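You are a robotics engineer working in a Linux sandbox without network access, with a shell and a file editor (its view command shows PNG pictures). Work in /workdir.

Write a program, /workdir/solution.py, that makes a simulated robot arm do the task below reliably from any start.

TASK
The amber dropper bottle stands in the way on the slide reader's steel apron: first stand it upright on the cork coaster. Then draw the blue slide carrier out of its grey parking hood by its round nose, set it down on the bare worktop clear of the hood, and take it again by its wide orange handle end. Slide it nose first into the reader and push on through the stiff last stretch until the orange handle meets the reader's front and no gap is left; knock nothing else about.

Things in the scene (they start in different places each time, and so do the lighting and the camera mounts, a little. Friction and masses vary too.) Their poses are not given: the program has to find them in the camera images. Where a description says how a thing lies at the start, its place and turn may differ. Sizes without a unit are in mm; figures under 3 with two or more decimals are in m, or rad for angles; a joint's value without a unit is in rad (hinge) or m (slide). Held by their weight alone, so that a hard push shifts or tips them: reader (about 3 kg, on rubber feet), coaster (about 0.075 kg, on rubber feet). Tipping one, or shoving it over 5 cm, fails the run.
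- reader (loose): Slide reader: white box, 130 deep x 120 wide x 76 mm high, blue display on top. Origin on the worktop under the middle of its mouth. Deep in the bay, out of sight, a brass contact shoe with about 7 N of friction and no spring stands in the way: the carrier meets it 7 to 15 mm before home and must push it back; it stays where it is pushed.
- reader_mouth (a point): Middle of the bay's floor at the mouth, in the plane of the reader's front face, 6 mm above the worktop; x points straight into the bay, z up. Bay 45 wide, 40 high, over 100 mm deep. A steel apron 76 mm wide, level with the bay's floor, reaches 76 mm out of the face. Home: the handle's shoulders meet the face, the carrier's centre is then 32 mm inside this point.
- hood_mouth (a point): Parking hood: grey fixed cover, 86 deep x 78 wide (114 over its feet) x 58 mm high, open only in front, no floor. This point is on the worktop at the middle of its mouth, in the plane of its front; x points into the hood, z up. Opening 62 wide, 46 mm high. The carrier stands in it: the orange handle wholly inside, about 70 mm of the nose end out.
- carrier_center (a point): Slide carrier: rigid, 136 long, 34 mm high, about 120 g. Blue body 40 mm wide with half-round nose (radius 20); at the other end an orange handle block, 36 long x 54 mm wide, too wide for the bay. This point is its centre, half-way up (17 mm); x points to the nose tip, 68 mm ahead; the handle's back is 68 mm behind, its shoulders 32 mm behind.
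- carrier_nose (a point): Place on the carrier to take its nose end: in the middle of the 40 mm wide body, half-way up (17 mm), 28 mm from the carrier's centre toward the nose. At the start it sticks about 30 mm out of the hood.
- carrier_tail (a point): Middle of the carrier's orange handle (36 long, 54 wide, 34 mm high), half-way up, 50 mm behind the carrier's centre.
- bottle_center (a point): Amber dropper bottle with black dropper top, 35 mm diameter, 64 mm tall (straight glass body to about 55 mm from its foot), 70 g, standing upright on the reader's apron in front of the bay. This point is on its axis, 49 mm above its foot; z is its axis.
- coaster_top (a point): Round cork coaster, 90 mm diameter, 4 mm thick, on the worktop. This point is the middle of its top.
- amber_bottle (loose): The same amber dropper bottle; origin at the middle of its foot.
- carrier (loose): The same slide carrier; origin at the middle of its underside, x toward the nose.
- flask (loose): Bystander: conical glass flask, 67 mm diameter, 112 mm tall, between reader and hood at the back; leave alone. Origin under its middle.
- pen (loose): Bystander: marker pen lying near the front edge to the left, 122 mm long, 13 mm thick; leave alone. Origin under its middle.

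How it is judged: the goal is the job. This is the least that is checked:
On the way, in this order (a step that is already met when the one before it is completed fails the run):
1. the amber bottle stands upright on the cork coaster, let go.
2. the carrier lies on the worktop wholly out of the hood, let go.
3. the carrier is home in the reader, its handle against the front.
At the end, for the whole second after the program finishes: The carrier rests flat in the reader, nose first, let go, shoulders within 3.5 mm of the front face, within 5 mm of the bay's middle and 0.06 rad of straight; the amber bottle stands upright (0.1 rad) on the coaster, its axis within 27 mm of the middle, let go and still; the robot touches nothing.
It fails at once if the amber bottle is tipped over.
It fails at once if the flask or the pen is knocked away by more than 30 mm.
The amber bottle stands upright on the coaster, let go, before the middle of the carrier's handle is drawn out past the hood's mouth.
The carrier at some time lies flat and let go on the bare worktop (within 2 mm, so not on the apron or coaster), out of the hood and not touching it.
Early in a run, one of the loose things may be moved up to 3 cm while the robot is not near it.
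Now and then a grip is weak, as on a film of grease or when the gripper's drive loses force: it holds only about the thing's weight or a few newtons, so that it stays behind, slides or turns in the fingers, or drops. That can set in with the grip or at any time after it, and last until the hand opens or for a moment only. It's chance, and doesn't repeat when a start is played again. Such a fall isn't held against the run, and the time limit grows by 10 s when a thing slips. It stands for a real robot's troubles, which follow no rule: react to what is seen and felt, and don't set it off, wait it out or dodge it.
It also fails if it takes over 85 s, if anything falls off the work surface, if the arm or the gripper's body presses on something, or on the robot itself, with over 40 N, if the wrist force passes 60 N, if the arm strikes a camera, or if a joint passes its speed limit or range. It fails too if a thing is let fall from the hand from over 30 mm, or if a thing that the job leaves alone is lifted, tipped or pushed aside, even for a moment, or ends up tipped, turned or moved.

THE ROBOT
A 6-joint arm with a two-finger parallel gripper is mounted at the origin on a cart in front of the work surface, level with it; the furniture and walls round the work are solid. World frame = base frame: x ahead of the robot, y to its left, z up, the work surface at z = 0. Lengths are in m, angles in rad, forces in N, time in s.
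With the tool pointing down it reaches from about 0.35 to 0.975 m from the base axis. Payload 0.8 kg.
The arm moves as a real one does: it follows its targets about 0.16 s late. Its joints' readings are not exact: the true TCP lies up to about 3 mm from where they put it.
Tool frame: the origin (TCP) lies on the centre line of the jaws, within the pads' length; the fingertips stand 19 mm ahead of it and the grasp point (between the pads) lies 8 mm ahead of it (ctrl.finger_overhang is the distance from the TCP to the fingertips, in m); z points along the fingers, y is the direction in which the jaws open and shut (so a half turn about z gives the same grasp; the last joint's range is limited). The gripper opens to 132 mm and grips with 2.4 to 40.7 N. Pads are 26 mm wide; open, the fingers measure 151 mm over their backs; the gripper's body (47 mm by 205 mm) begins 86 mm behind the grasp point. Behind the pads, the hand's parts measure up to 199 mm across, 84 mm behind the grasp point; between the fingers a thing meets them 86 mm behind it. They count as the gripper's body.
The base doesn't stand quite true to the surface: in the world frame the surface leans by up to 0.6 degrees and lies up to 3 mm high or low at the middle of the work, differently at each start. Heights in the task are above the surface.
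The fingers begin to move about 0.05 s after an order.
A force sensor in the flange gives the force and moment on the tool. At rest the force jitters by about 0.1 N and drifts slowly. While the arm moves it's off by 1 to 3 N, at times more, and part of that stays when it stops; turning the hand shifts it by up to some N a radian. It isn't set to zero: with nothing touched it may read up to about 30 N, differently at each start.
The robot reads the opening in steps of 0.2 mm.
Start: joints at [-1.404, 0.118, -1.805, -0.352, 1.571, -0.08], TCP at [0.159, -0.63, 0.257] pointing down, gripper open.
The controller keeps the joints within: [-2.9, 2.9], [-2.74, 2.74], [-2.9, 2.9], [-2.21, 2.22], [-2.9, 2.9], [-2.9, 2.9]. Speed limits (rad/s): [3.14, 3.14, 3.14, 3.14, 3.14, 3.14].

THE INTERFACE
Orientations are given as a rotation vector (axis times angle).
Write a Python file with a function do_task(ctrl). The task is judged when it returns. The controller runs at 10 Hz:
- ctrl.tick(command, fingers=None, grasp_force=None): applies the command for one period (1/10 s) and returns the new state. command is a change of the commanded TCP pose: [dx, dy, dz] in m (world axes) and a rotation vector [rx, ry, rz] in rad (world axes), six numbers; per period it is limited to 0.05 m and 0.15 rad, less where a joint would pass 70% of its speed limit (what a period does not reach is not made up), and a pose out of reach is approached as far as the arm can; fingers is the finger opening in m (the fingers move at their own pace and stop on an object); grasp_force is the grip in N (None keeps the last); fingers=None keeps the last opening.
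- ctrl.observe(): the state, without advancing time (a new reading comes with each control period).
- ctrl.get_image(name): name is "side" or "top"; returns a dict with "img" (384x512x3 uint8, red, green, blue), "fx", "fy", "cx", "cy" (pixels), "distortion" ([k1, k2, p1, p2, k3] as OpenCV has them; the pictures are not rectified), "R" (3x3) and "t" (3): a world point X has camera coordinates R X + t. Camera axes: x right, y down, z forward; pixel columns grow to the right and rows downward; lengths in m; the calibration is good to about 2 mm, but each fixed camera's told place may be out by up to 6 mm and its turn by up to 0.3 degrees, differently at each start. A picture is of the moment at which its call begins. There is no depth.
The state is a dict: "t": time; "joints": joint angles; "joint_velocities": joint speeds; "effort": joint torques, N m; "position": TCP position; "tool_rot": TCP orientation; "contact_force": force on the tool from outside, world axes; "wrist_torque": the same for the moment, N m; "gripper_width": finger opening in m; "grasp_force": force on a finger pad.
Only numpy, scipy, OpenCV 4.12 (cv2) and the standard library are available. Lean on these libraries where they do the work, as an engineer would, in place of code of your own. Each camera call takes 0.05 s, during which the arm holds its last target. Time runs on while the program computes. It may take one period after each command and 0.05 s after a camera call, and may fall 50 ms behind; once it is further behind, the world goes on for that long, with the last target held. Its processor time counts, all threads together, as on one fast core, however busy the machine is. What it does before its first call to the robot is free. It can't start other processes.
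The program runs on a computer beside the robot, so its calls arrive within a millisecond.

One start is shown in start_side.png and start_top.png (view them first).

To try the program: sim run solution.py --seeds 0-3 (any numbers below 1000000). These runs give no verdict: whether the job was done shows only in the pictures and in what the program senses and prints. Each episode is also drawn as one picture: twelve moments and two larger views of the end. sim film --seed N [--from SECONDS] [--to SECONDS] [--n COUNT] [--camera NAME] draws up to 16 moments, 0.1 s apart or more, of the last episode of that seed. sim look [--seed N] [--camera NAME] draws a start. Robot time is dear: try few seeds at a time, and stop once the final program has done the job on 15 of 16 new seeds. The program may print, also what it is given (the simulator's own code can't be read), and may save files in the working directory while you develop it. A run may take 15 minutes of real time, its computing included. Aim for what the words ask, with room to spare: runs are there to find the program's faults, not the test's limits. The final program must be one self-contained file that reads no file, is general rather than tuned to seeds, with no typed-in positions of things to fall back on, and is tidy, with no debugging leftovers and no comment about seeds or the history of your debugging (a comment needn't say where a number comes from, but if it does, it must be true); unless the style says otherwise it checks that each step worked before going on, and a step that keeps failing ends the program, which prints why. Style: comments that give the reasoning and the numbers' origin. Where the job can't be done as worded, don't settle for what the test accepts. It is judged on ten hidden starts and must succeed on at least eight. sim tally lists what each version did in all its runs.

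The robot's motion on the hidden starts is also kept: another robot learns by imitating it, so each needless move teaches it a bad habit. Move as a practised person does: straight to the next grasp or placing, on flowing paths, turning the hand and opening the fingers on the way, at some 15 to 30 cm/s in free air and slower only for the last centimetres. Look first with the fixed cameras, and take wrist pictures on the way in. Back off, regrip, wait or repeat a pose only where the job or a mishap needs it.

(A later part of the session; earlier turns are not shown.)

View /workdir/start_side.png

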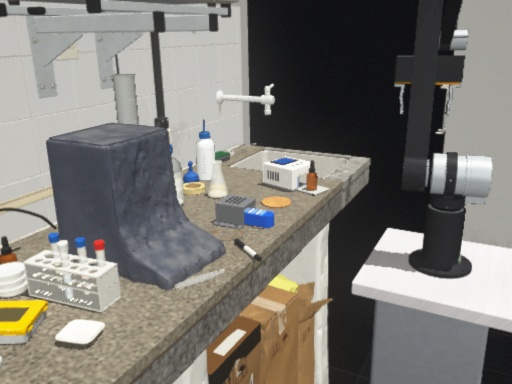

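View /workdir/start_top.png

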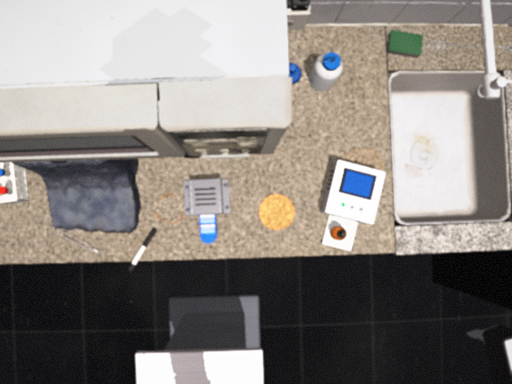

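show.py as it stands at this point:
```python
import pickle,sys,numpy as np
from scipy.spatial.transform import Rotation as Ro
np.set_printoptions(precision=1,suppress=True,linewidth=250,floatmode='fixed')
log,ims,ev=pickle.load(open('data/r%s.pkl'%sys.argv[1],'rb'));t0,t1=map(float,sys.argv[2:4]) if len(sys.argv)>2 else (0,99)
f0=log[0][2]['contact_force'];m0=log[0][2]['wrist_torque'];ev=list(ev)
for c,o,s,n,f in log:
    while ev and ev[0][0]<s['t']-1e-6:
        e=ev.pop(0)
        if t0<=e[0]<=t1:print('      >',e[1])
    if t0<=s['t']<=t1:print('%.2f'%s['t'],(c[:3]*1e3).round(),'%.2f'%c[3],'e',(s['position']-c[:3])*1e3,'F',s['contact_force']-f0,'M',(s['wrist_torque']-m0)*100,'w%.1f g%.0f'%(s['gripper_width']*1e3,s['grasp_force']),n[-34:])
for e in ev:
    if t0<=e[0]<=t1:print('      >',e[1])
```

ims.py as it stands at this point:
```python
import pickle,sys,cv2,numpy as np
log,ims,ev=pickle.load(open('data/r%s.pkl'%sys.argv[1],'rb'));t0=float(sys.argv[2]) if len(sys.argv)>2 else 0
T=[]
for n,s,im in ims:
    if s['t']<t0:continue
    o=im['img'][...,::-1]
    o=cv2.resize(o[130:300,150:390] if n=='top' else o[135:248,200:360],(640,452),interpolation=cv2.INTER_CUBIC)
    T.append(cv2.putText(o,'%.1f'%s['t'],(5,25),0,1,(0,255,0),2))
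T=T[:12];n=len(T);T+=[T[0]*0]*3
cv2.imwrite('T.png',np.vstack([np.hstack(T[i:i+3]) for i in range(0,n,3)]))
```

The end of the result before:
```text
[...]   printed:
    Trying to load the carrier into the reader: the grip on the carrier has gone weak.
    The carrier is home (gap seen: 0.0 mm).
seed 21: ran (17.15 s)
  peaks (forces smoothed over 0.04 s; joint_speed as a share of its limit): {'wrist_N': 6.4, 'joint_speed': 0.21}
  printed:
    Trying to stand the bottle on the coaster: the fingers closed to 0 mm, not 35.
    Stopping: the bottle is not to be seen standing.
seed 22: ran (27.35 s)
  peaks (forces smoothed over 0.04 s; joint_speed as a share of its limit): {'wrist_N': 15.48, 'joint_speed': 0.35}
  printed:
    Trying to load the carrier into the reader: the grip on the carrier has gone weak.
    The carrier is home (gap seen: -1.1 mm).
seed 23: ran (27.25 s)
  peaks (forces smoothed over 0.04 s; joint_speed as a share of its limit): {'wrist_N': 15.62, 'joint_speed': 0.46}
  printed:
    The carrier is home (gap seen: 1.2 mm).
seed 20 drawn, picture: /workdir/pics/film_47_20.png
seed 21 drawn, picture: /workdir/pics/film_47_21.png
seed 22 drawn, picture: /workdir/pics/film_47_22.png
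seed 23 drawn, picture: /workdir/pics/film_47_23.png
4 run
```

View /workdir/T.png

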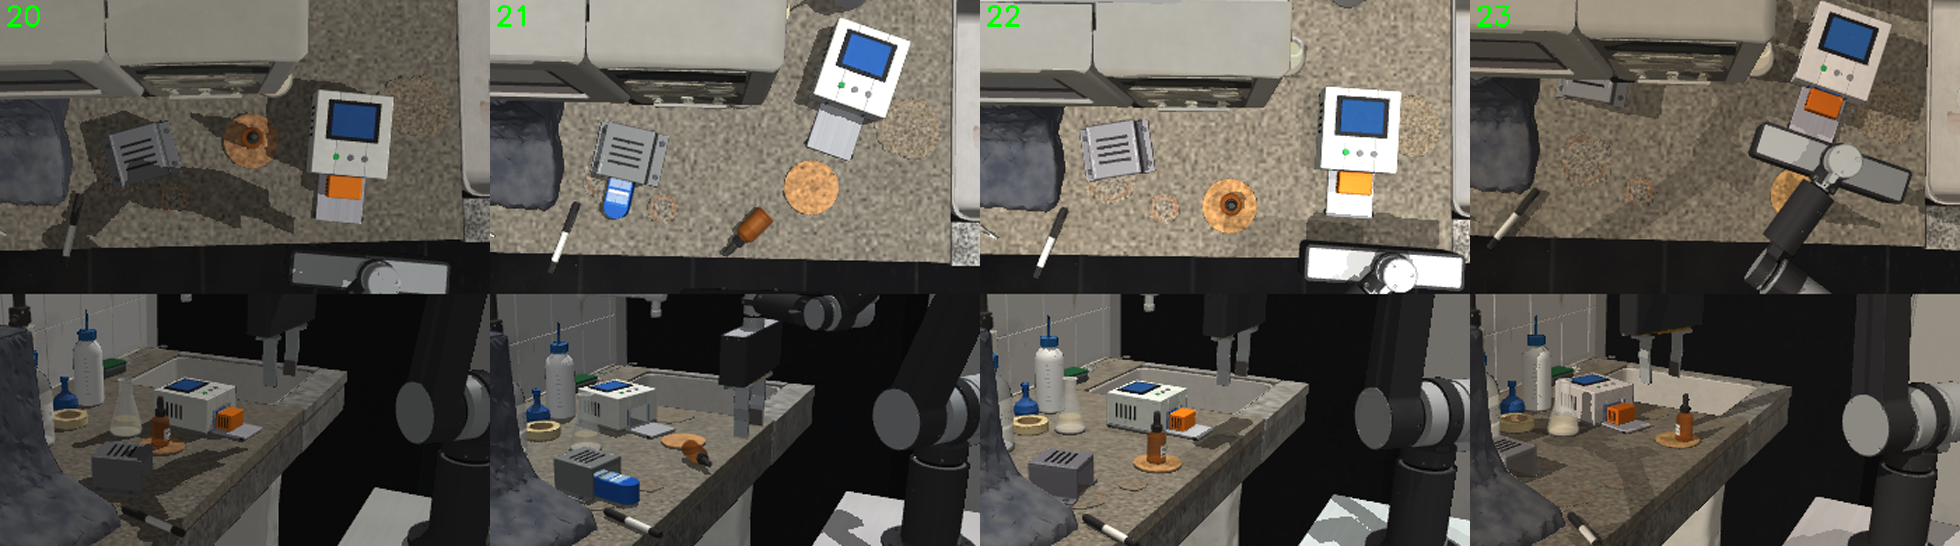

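```bash
cd /workdir && sim film --seed 21 --from 5.5 --to 13 --n 16 --camera side; sim run dev.py --seeds 21
```

```text
picture: /workdir/pics/part_3_21.png
seed 21: ran (68.8 s)
  peaks (forces smoothed over 0.04 s; joint_speed as a share of its limit): {'wrist_N': 29.04, 'joint_speed': 0.46}
  printed:
    13.8 Trying to stand the bottle on the coaster: the fingers closed to 0 mm, not 35.
    34.8 Trying to load the carrier into the reader: the carrier has slid in the fingers.
    40.6 Trying to load the carrier into the reader: the hand or its load ran into something.
    46.0 Trying to load the carrier into the reader: the carrier has slid in the fingers.
    51.9 Trying to load the carrier into the reader: the hand or its load ran into something.
    58.5 Trying to load the carrier into the reader: the hand or its load ran into something.
    64.8 Trying to load the carrier into the reader: the hand or its load ran into something.
    67.4 Stopping: could not load the carrier into the reader in 6 tries.
    hold ['[29.7 -0.4]', '[31.6  0.5]', '[-57.9   3.9]', '[-56.   0.]', '[-60.6   3.5]', '[-61.6   2.8]', '[-55.3   0.6]', '[-59.4   3.3]', '[-58.5  -0.1]', '[-58.1   1.7]', '[-57.1  -0.6]', '[-63.2   4.3]'] land ['46.8', '45.7', '32.5', '34.6', '35.6', '36.7', '38.5', '38.4', '39.6'] offset [  2.3   4.8   0.  -13.8]
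    blue ['[4 0]'] 0/13 0/12 0/13 0/49 0/91 0/114 0/19 0/115 0/106 0/21 0/118 0/18 0/114 0/106 0/22 0/118 0/118 0/50 0/25 0/112 0/113 | amber 58.0@47.8 70.0@59.7 71.0@61.6 71.0@61.0 70.0@60.2 59.0@63.7 39.0@41.6 49.0@51.9 54.0@59.6 54.0@59.9 38.0@64.3
    weak [] stalls [(16.1, 0.2)]
    log 1252
seed 21 drawn, picture: /workdir/pics/film_48_21.png
1 run
```

```bash
cd /workdir && python3 show.py 1252 0 17 | grep -v "PLATE\|CARRIER\|NOSE\|HOOD" | awk '/>/ || NR%3==0' | cut -c1-135;  python3 show.py 1252 31 41 | grep -v "PLATE\|NOSE\|HOOD" | awk '/>/ || NR%3==0' | cut -c1-135; python3 ims.py 1252 6
```

View /workdir/T.png

```text
      > fit ['COASTER_EDGES'] [ 488.3 -242.    -0. ] d[ 0.3 -2.  -0. ] sup 1.00 seen 1.00
      > fit ['COASTER_EDGES'] [ 629.1 -302.    -0. ] d[ 1.1  0.  -0. ] sup 0.10 seen 1.00
      > fit ['BOTTLE_EDGES'] [ 596.1 -300.4    0. ] d[-1.9  1.6  0. ] sup 1.00 seen 1.00
      > fit ['BOTTLE_EDGES'] [ 488.6 -209.9    0. ] d[-3.4 -3.9  0. ] sup 0.21 seen 1.00
      > fit ['READER_EDGES'] [ 633.4 -317.2 -310.4] d[ -1.1  -0.7 -30.4] sup 0.96 seen 1.00
      > __init__ [4 0]
0.40 [ 181.0 -613.0  249.0] -1.27 e [-18.4 -10.7   3.0] F [-0.9 -0.5 -1.0] M [-0.9  1.9  1.5] w89.8 g0 ottle/approach/reach/travel/foll
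0.70 [ 232.0 -566.0  229.0] -1.14 e [-25.0 -23.5  10.0] F [-1.8  0.3 -0.4] M [ 2.8  0.7 -2.5] w70.1 g0 ottle/approach/reach/travel/foll
1.00 [ 282.0 -514.0  209.0] -1.01 e [-23.5 -25.0  10.4] F [ 0.3 -0.2  1.2] M [ 1.5 -1.3 -4.8] w70.1 g0 ottle/approach/reach/travel/foll
1.30 [ 332.0 -462.0  188.0] -0.88 e [-23.5 -25.1  10.7] F [-0.9 -0.0  0.5] M [ 3.1 -2.0 -8.7] w70.1 g0 ottle/approach/reach/travel/foll
1.60 [ 384.0 -412.0  168.0] -0.75 e [-25.0 -23.6  12.3] F [-1.3  0.4 -0.1] M [  3.4  -3.2 -13.6] w70.1 g0 ottle/approach/reach/travel/f
1.90 [ 440.0 -367.0  147.0] -0.62 e [-27.2 -21.4  15.7] F [ 0.3 -0.7 -1.1] M [  2.1  -3.0 -19.3] w70.1 g0 ottle/approach/reach/travel/f
2.20 [ 502.0 -331.0  127.0] -0.48 e [-34.9 -12.9   9.1] F [-0.6  1.0 -0.2] M [  2.9  -4.1 -26.8] w70.1 g0 ottle/approach/reach/travel/f
      > fit ['READER_EDGES'] [ 633.5 -317.3 -310. ] d[ 0.1 -0.1  0.5] sup 0.98 seen 0.86
      > fit ['COASTER_EDGES'] [ 488.5 -242.     0. ] d[0.3 0.  0. ] sup 0.98 seen 0.76
      > fit ['BOTTLE_EDGES'] [ 596.  -300.6    0. ] d[-0.1 -0.1  0. ] sup 1.00 seen 1.00
2.55 [ 561.0 -311.0  109.0] -0.36 e [-24.1   2.3   8.4] F [-1.3  0.1  1.5] M [  3.2  -6.7 -33.4] w70.1 g0 ottle/approach/reach/travel/f
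2.85 [ 587.0 -306.0   80.0] -0.31 e [-6.7  6.2 20.2] F [ 0.1  1.5 -0.1] M [  9.3 -12.0 -38.5] w70.1 g0 ottle/approach/reach/travel/foll
3.15 [ 594.0 -305.0   49.0] -0.30 e [-4.5 -0.4 11.8] F [-0.6  1.1  0.0] M [  3.2  -6.7 -38.7] w70.1 g0 ottle/approach/reach/travel/foll
3.45 [ 594.0 -305.0   47.0] -0.30 e [-2.9 -5.2  1.4] F [-1.2  0.9 -0.6] M [ -5.1  -2.7 -40.1] w70.1 g0 move_bottle/approach/settle
3.75 [ 594.0 -305.0   47.0] -0.30 e [-0.0 -0.7  0.9] F [-0.7  0.6 -0.1] M [  2.6  -7.3 -38.1] w65.6 g0 move_bottle/grip
      > fit ['READER_EDGES'] [ 633.8 -316.7 -317.8] d[ 0.2  0.6 -7.8] sup 0.98 seen 0.55
      > fit ['COASTER_EDGES'] [ 488.6 -241.5   -0. ] d[0.3 0.5 0. ] sup 1.00 seen 0.23
3.90 [ 594.0 -305.0   47.0] -0.30 e [-0.1 -0.7  0.8] F [-1.1  0.6  0.1] M [  3.0  -6.6 -38.6] w37.6 g0 move_bottle/grip
      > amber_top 58.0 z 47.8
4.45 [ 595.0 -291.0   61.0] -0.30 e [ -2.8 -11.4 -11.5] F [-1.6 -0.1 -0.9] M [  1.5   0.9 -39.6] w34.0 g20 _bottle/carry_bottle/travel/
      > amber_top 70.0 z 59.7
4.70 [ 595.0 -258.0   61.0] -0.30 e [  3.3 -17.9   0.8] F [-1.8  1.5 -2.1] M [  3.8  -6.8 -39.2] w34.0 g20 _bottle/carry_bottle/travel/
5.00 [ 583.0 -211.0   61.0] -0.30 e [  8.4 -21.7   1.0] F [-0.4  0.1  0.7] M [  3.6  -8.2 -39.0] w34.0 g20 _bottle/carry_bottle/travel/
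      > amber_top 71.0 z 61.6
5.25 [ 556.0 -194.0   60.0] -0.30 e [21.9 -3.4  1.6] F [-0.9  1.9 -2.2] M [  6.7 -12.2 -41.2] w34.0 g20 _bottle/carry_bottle/travel/fol
      > amber_top 71.0 z 61.0
5.80 [ 483.0 -228.0   59.0] -0.30 e [20.2 15.0  1.1] F [ 1.0 -0.5 -1.1] M [  2.9  -5.3 -40.4] w34.0 g20 _bottle/carry_bottle/travel/fol
      > amber_top 70.0 z 60.2
6.05 [ 469.0 -239.0   53.0] -0.30 e [7.0 1.5 5.9] F [-2.1 -0.1 -0.9] M [  3.9  -5.3 -39.6] w34.0 g20 _bottle/carry_bottle/travel/follow
      > fit ['COASTER_EDGES'] [ 489.  -242.1    0. ] d[ 0.8 -0.1  0. ] sup 1.00 seen 0.36
6.30 [ 468.0 -240.0   49.0] -0.30 e [ 1.1 -1.9  6.4] F [-1.5  1.0 -1.0] M [  2.7  -6.8 -39.4] w34.0 g20 move_bottle/w/touch_down
6.60 [ 468.0 -240.0   44.0] -0.30 e [-0.6 -1.9  3.6] F [-0.2  1.3 -0.3] M [  3.7  -6.8 -39.4] w34.0 g20 move_bottle/w/touch_down
6.90 [ 468.0 -240.0   47.0] -0.30 e [ 1.9 -3.0 -0.0] F [-2.3  1.6  6.2] M [ 20.2  25.7 -38.8] w34.0 g20 move_bottle/w/touch_down
      > touch_down 46.8
7.10 [ 468.0 -240.0   47.0] -0.30 e [-2.5  0.9 -4.9] F [-1.5  0.9 -1.6] M [  6.2  -2.4 -39.3] w56.4 g0 move_bottle/release
      > fit ['READER_EDGES'] [ 633.5 -317.1 -310.6] d[-0.1  0.2 -0.6] sup 0.98 seen 1.00
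      > fit ['COASTER_EDGES'] [ 488.7 -242.3   -0. ] d[ 0.5 -0.3  0. ] sup 1.00 seen 0.40
7.55 [ 468.0 -240.0   72.0] -0.30 e [ -3.4   0.9 -18.9] F [-0.2  0.7 -0.2] M [ -0.5  -8.5 -39.4] w70.1 g0 move_bottle/follow
      > amber_top 59.0 z 63.7
7.80 [ 468.0 -236.0  111.0] -0.30 e [ -2.6  -2.7 -24.9] F [-1.1  0.5  0.3] M [ -0.6  -9.5 -40.4] w71.3 g0 rrier/approach/reach/travel/f
8.10 [ 470.0 -208.0  139.0] -0.28 e [ -3.5 -15.8 -10.7] F [-1.5  0.8 -1.3] M [ -1.4  -6.2 -39.2] w72.1 g0 rrier/approach/reach/travel/f
8.40 [ 474.0 -137.0  132.0] -0.25 e [  1.6 -38.0  10.3] F [ 0.8 -0.4  0.1] M [  2.8  -4.9 -40.5] w72.1 g0 rrier/approach/reach/travel/f
8.70 [478.0 -60.0 115.0] -0.22 e [  1.2 -38.2  12.7] F [ 0.5  0.2 -1.8] M [  4.4  -5.3 -41.6] w72.1 g0 rrier/approach/reach/travel/foll
      > fit ['READER_EDGES'] [ 633.5 -317.2 -311.2] d[ 0.  -0.1 -0.6] sup 0.97 seen 1.00
      > fit ['COASTER_EDGES'] [ 489.6 -244.9   -0. ] d[ 1.3 -2.8 -0. ] sup 0.06 seen 1.00
      > fit ['COASTER_EDGES'] [ 504.4 -267.5   -0. ] d[ 0.1 -1.5 -0. ] sup 1.00 seen 1.00
      > fit ['BOTTLE_EDGES'] [ 468.8 -235.2 -310.7] d[0. 0. 0.] sup 0.00 seen 1.00
      > fit ['BOTTLE_EDGES'] [ 457.1 -202.6 -310.7] d[ 0.3  4.6 -0. ] sup 0.56 seen 0.75
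9.15 [483.0  26.0  95.0] -0.18 e [  2.8 -20.6  13.7] F [0.7 2.4 0.8] M [  5.4  -5.7 -47.3] w72.1 g0 rrier/approach/reach/travel/follow
9.45 [484.0  44.0  65.0] -0.18 e [ 3.1 -0.4 24.9] F [-0.2  0.4 -0.0] M [  5.2  -6.8 -45.9] w72.1 g0 rrier/approach/reach/travel/follow
9.75 [484.0  44.0  33.0] -0.18 e [ 1.6  3.1 15.7] F [-1.1  0.8 -0.3] M [  2.9  -7.1 -46.3] w72.1 g0 rrier/approach/reach/travel/follow
10.05 [484.0  44.0  31.0] -0.18 e [0.6 1.1 2.4] F [-0.3  1.0  0.2] M [  3.2  -5.8 -48.5] w72.1 g0 rrier/rest_carrier/approach/settle
      > fit ['READER_EDGES'] [ 633.4 -317.2 -311. ] d[-0.   0.   0.1] sup 0.98 seen 1.00
      > fit ['COASTER_EDGES'] [ 504.3 -267.5   -0. ] d[-0.  0. -0.] sup 1.00 seen 1.00
      > fit ['BOTTLE_EDGES'] [ 468.8 -235.2 -310.7] d[0. 0. 0.] sup 0.00 seen 1.00
      > fit ['BOTTLE_EDGES'] [ 451.8 -194.4 -310.7] d[-5.   4.8 -0. ] sup 0.54 seen 1.00
10.30 [484.0  44.0  35.0] -0.18 e [ 0.1  0.4 -2.6] F [-0.5  1.1 -0.4] M [  3.0  -5.4 -46.9] w70.7 g0 ottle/approach/reach/travel/follow
10.60 [484.0  44.0  78.0] -0.18 e [ -5.4  -2.7 -28.0] F [-0.6  1.3 -0.8] M [  0.6  -6.7 -46.3] w70.1 g0 ottle/approach/reach/travel/fol
10.90 [482.0  11.0  98.0] -0.19 e [ -4.1  24.7 -14.0] F [-0.6  2.6 -0.2] M [ 11.8  -8.8 -47.0] w70.1 g0 ottle/approach/reach/travel/fol
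11.20 [477.0 -66.0 115.0] -0.22 e [ -0.8  38.5 -12.3] F [-0.6  1.2 -1.2] M [  1.7  -7.1 -45.6] w70.1 g0 ottle/approach/reach/travel/fol
11.50 [ 472.0 -144.0  132.0] -0.26 e [ -0.7  38.6 -12.6] F [-3.4  1.9 -1.6] M [  0.6  -8.4 -42.7] w70.1 g0 ottle/approach/reach/travel/
      > fit ['READER_EDGES'] [ 633.5 -317.1 -310.3] d[0.  0.  0.7] sup 0.98 seen 1.00
      > fit ['COASTER_EDGES'] [ 504.3 -267.5   -0. ] d[-0.  0. -0.] sup 1.00 seen 0.90
      > fit ['BOTTLE_EDGES'] [ 468.8 -235.2 -310.7] d[0. 0. 0.] sup 0.00 seen 0.50
      > fit ['BOTTLE_EDGES'] [ 452.8 -235.2 -310.7] d[0. 0. 0.] sup 0.00 seen 0.00
11.75 [ 469.0 -190.0  140.0] -0.28 e [-3.2 20.8 -4.9] F [-1.0  1.3  0.0] M [ -1.1  -6.1 -42.4] w70.1 g0 ottle/approach/reach/travel/fol
12.05 [ 467.0 -225.0  130.0] -0.29 e [-3.4 10.5  7.5] F [-0.9  2.2  2.1] M [  2.1  -7.7 -40.0] w70.1 g0 ottle/approach/reach/travel/fol
12.35 [ 467.0 -235.0   74.0] -0.30 e [ 4.7  0.2 33.9] F [-0.5  0.6  1.5] M [  1.7  -8.6 -40.1] w70.1 g0 ottle/approach/reach/travel/fol
12.65 [ 467.0 -240.0   43.0] -0.30 e [ 3.3 -3.1 17.3] F [-1.5 -0.6 -0.8] M [  3.3  -5.8 -38.7] w70.1 g0 ottle/approach/reach/travel/fol
12.95 [ 467.0 -240.0   41.0] -0.30 e [ 1.7 -1.5  3.0] F [-1.0  0.9  1.0] M [  1.6  -9.5 -38.1] w70.1 g0 move_bottle/approach/settle
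13.25 [ 467.0 -240.0   41.0] -0.30 e [ 0.2 -0.4  0.9] F [-1.0  0.4  0.4] M [  4.0  -6.6 -38.9] w65.6 g0 move_bottle/grip
      > fit ['READER_EDGES'] [ 633.5 -317.1 -311.7] d[ 0.  -0.  -1.3] sup 0.97 seen 1.00
      > fit ['COASTER_EDGES'] [ 504.3 -267.5   -0. ] d[-0.  0.  0.] sup 1.00 seen 0.59
13.40 [ 467.0 -240.0   41.0] -0.30 e [-0.4 -0.6  0.5] F [-0.0  1.0  0.3] M [  2.9  -5.5 -39.8] w37.6 g0 move_bottle/grip
13.70 [ 467.0 -240.0   41.0] -0.30 e [-0.9 -1.6  0.5] F [-0.3  0.5  0.0] M [  4.3  -5.3 -41.3] w0.5 g0 move_bottle/grip
14.00 [ 467.0 -240.0   41.0] -0.30 e [-1.0 -1.6  0.5] F [-0.6  0.4  0.1] M [  3.7  -4.6 -39.8] w22.8 g0 recover_bottle/release
14.30 [ 467.0 -240.0   41.0] -0.30 e [-0.9 -1.6  0.5] F [-0.8  0.6  0.4] M [  3.3  -6.4 -39.9] w69.1 g0 recover_bottle/release
14.60 [ 467.0 -240.0   65.0] -0.30 e [ -3.2   1.1 -19.5] F [-0.5  1.2 -1.1] M [  2.7  -6.7 -40.1] w70.1 g0 recover_bottle/stand_back/fo
14.90 [ 431.0 -222.0   80.0] -0.22 e [ 24.4 -11.4  -2.9] F [-1.8  1.5  0.9] M [ -0.2 -11.1 -41.8] w70.1 g0 tle/stand_back/reach/travel/
15.20 [ 373.0 -193.0   92.0] -0.08 e [ 29.6 -13.2  -2.5] F [-2.4  1.9 -0.1] M [  3.7  -5.8 -48.3] w70.1 g0 tle/stand_back/reach/travel/
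15.50 [ 339.0 -176.0   99.0] -0.00 e [16.7 -6.9  0.3] F [-1.9 -0.3  0.8] M [  4.9  -4.9 -54.3] w70.1 g0 tle/stand_back/reach/travel/fol
15.80 [ 333.0 -173.0  100.0] 0.01 e [ 3.3 -0.6  1.9] F [-0.8  1.0  0.4] M [  5.3  -4.9 -55.4] w70.1 g0 recover_bottle/stand_back/settle
      > fit ['BOTTLE_EDGES'] [ 432.5 -163.     0. ] d[ 2.5 -3.   0. ] sup 0.67 seen 1.00
      > fit ['BOTTLE_EDGES'] [ 450.4 -183.2    0. ] d[0.4 2.8 0. ] sup 0.54 seen 1.00
      > fit ['READER_EDGES'] [ 633.5 -317.2 -310.6] d[ 0.  -0.   1.1] sup 0.98 seen 1.00
      > fit ['COASTER_EDGES'] [ 504.4 -267.5   -0. ] d[0. 0. 0.] sup 1.00 seen 1.00
      > fit ['BOTTLE_EDGES'] [ 432.9 -164.     0. ] d[ 0.4 -1.   0. ] sup 0.54 seen 1.00
      > fit ['BOTTLE_EDGES'] [ 432.9 -164.     0. ] d[ 0.4 -1.   0. ] sup 0.54 seen 1.00
16.20 [ 343.0 -172.0   94.0] -0.02 e [-8.8 -1.0  5.6] F [-0.5  1.2 -0.1] M [  2.3  -6.2 -56.7] w70.1 g0 ottle/approach/reach/travel/fol
16.50 [ 391.0 -170.0   65.0] -0.17 e [-30.0  -0.5  12.2] F [-1.6 -0.1 -0.1] M [  3.3  -8.0 -48.4] w70.1 g0 ottle/approach/reach/travel/
16.80 [ 425.0 -169.0   45.0] -0.28 e [-20.2  -0.4   6.3] F [-2.1  0.0  0.2] M [  3.2  -8.9 -42.2] w70.1 g0 ottle/approach/reach/travel/
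31.25 [457.0 -59.0  36.0] 1.96 e [ 0.2 -0.3 -2.8] F [-1.4 -1.5  0.8] M [ 13.7   2.7 -96.7] w53.9 g40 rrier/present_to_bay/travel/follow
31.55 [447.0 -83.0  55.0] 1.82 e [ 6.6 18.6 -8.8] F [-0.9 -0.5 -0.7] M [  15.6  -11.0 -101.9] w53.9 g40 rrier/present_to_bay/travel/fol
      > blue_below 0/13
31.80 [ 437.0 -109.0   66.0] 1.67 e [ 6.2 17.1 -7.9] F [ 0.3 -2.2 -0.9] M [   6.8   -7.7 -103.0] w53.9 g40 rrier/present_to_bay/travel/
32.10 [ 424.0 -146.0   83.0] 1.42 e [ 4.6 17.5 -9.3] F [-2.5 -0.4 -1.3] M [   4.8   -8.8 -106.0] w53.9 g40 rrier/present_to_bay/travel/
      > blue_below 0/49
32.65 [ 414.0 -199.0  114.0] 0.97 e [ -6.8  14.6 -16.0] F [-0.1  0.6 -1.5] M [   3.6   -8.1 -102.3] w53.9 g40 rrier/present_to_bay/trav
32.95 [ 418.0 -225.0  134.0] 0.69 e [-10.9  12.7 -16.9] F [-1.8  0.7 -0.8] M [  1.5  -5.7 -94.8] w53.9 g40 rrier/present_to_bay/travel/
      > blue_below 0/91
33.20 [ 426.0 -240.0  147.0] 0.50 e [-13.4   7.3 -12.8] F [-1.4  0.0 -0.9] M [ -2.8  -3.4 -86.4] w53.9 g40 rrier/present_to_bay/travel/
33.50 [ 446.0 -258.0  151.0] 0.21 e [-19.2   7.9  -4.7] F [-1.4  0.1 -1.8] M [  1.3  -1.6 -74.1] w53.9 g40 rrier/present_to_bay/travel/
33.80 [ 476.0 -273.0  151.0] -0.07 e [-25.8   4.4  -4.5] F [-2.3  0.9 -1.4] M [ -0.1  -0.9 -58.4] w53.9 g40 rrier/present_to_bay/travel
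      > blue_below 0/114
34.05 [ 496.0 -279.0  151.0] -0.22 e [-24.1   1.3  -4.6] F [-1.3  2.3 -1.5] M [  2.1  -1.0 -48.4] w53.9 g40 rrier/present_to_bay/travel
34.35 [ 508.0 -283.0  151.0] -0.30 e [-14.7  -2.8  -3.8] F [-0.7 -0.6 -2.7] M [  2.9  -2.9 -39.0] w53.9 g40 rrier/present_to_bay/travel
34.65 [ 508.0 -283.0  151.0] -0.30 e [-3.7 -2.0 -0.6] F [-0.3  0.3 -1.7] M [  3.9  -0.2 -38.7] w53.9 g40 load_carrier/present_to_bay/se
      > fit ['READER_EDGES'] [ 633.3 -318.3 -299.4] d[-0.1 -1.1 11.6] sup 0.91 seen 0.85
      > fit ['COASTER_EDGES'] [ 502.7 -267.8   -0. ] d[-1.7 -0.2  0. ] sup 1.00 seen 0.14
      > fit ['BOTTLE_EDGES'] [ 490.6 -263.3 -308.4] d[-1.1 -1.3 -0. ] sup 1.00 seen 0.12
      > fit ['CARRIER_EDGES'] [ 573.  -300.9 -315.8] d[-0.1 -0.2 -1.4] sup 0.94 seen 0.41
34.90 [ 508.0 -286.0  149.0] -0.30 e [-1.6  2.9  1.0] F [-1.8 -0.1 -0.9] M [  6.5  -0.9 -37.7] w53.9 g40 rrier/take_to_refuge/travel/fo
35.20 [ 510.0 -327.0  132.0] -0.30 e [ 9.1 33.9 11.0] F [-0.2  2.8 -0.2] M [ 27.6 -12.5 -40.2] w53.9 g40 rrier/take_to_refuge/travel/fo
35.50 [ 475.0 -351.0  110.0] -0.30 e [15.0 -3.2 17.1] F [-1.9 -1.0  0.4] M [-29.7  15.9 -52.6] w53.9 g40 rrier/take_to_refuge/travel/fo
35.80 [ 469.0 -352.0   63.0] -0.30 e [ 3.0 -3.1 26.1] F [ 0.3  1.2 -0.9] M [  6.1  -2.7 -41.5] w53.9 g40 rrier/take_to_refuge/travel/fo
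36.10 [ 468.0 -353.0   41.0] -0.30 e [ 0.2 -2.3  9.6] F [-0.8 -1.1 -2.0] M [  5.3   2.6 -40.0] w53.9 g40 rrier/take_to_refuge/travel/fo
36.40 [ 468.0 -353.0   35.0] -0.30 e [-0.3 -1.3  3.4] F [-1.3  0.7 -0.8] M [  6.9   1.3 -38.8] w53.9 g40 over_carrier/lay_down/w/touch_
36.70 [ 468.0 -353.0   31.0] -0.30 e [ 0.2 -2.0  3.9] F [-1.2  1.1  1.3] M [ 10.0  11.0 -39.0] w53.9 g40 over_carrier/lay_down/w/touch_
      > touch_down 34.6
36.90 [ 468.0 -353.0   35.0] -0.30 e [ 0.9 -1.2 -0.6] F [ 0.2 -0.0 -0.5] M [  3.7  -7.8 -39.5] w58.4 g0 recover_carrier/lay_down/releas
      > fit ['READER_EDGES'] [ 633.4 -317.2 -311.1] d[  0.1   1.1 -11.7] sup 0.98 seen 1.00
      > fit ['COASTER_EDGES'] [ 504.8 -267.2   -0. ] d[ 0.4  0.4 -0. ] sup 0.92 seen 0.71
      > fit ['BOTTLE_EDGES'] [ 490.9 -263.5 -308.4] d[-0.9 -1.6 -0. ] sup 1.00 seen 0.12
      > fit ['CARRIER_EDGES'] [ 523.7 -369.1 -300.1] d[-2.3 -3.6 10.9] sup 1.00 seen 0.55
      > check_hold [-57.9   3.9]
37.35 [ 469.0 -358.0   35.0] -0.29 e [-3.0  5.1 -2.8] F [-0.8  0.9 -0.6] M [  3.5  -5.9 -39.7] w72.1 g0 arrier/take_handle/approach/set
37.65 [ 469.0 -358.0   35.0] -0.29 e [-0.3  1.2  0.7] F [-0.7  1.0 -0.4] M [  2.3  -7.2 -39.5] w67.6 g0 load_carrier/take_handle/grip
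37.95 [ 469.0 -357.0   38.0] -0.29 e [-0.5 -0.2 -2.4] F [-0.9  0.5 -0.3] M [  1.2  -8.6 -40.0] w53.9 g40 rrier/present_to_bay/travel/fo
38.25 [ 475.0 -345.0   85.0] -0.29 e [ -8.6  -8.5 -31.8] F [-0.3  0.1 -1.4] M [ -0.1   0.2 -40.4] w53.9 g40 rrier/present_to_bay/travel
      > blue_below 0/19
38.50 [ 482.0 -332.0  126.0] -0.29 e [ -9.2 -10.3 -33.2] F [-2.2  0.1 -3.2] M [  3.5   3.3 -37.8] w53.9 g40 rrier/present_to_bay/travel
38.80 [ 498.0 -300.0  152.0] -0.29 e [-11.4 -20.2 -10.1] F [-0.6  0.1 -1.2] M [  1.0   0.8 -38.4] w53.9 g40 rrier/present_to_bay/travel
      > blue_below 0/115
39.35 [ 507.0 -282.0  153.0] -0.30 e [-0.6 -0.1 -0.4] F [-1.3  1.0 -2.0] M [  7.4  -0.9 -38.6] w53.9 g40 load_carrier/present_to_bay/se
      > fit ['READER_EDGES'] [ 633.6 -317.4 -308.9] d[ 0.1 -0.2  2.1] sup 0.97 seen 0.83
      > fit ['COASTER_EDGES'] [ 503.1 -267.7   -0. ] d[-1.3 -0.1 -0. ] sup 1.00 seen 0.14
      > fit ['BOTTLE_EDGES'] [ 491.9 -262.5 -308.4] d[ 0.2 -0.6 -0. ] sup 1.00 seen 0.12
      > fit ['CARRIER_EDGES'] [ 562.  -295.4 -301.4] d[-1.1 -0.   6.5] sup 1.00 seen 0.40
      > check_hold [-56.   0.]
39.50 [ 507.0 -282.0  149.0] -0.30 e [-3.8 -5.1  3.4] F [-1.6 -0.2 -2.1] M [-11.7  14.1 -39.9] w53.9 g40 load_carrier/present_to_bay/fo
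39.80 [ 507.0 -282.0  115.0] -0.30 e [ 4.2 -3.8 25.8] F [-0.6  0.7 -0.7] M [  5.2  -2.0 -38.7] w53.9 g40 load_carrier/present_to_bay/fo
      > blue_below 0/106
40.05 [ 507.0 -282.0   91.0] -0.30 e [ 1.3 -3.3 19.9] F [-0.4 -0.8 -0.4] M [  4.0  -2.9 -38.5] w53.9 g40 load_carrier/present_to_bay/fo
40.35 [ 507.0 -281.0   55.0] -0.30 e [ 0.4 -1.4 18.2] F [-6.9  3.8 12.8] M [ 59.8  83.0 -38.6] w53.9 g40 load_carrier/present_to_bay/fo
40.65 [ 507.0 -283.0   78.0] -0.30 e [ 1.9  0.4 -3.9] F [ 0.3 -0.1  4.0] M [ -7.7 -16.9 -40.2] w53.9 g40 load_carrier/present_to_bay/fo
40.95 [ 507.0 -283.0  106.0] -0.30 e [ -5.7   5.3 -27.6] F [-1.5  0.6 -2.7] M [  8.6   2.0 -38.9] w53.9 g40 rrier/take_to_refuge/travel
```

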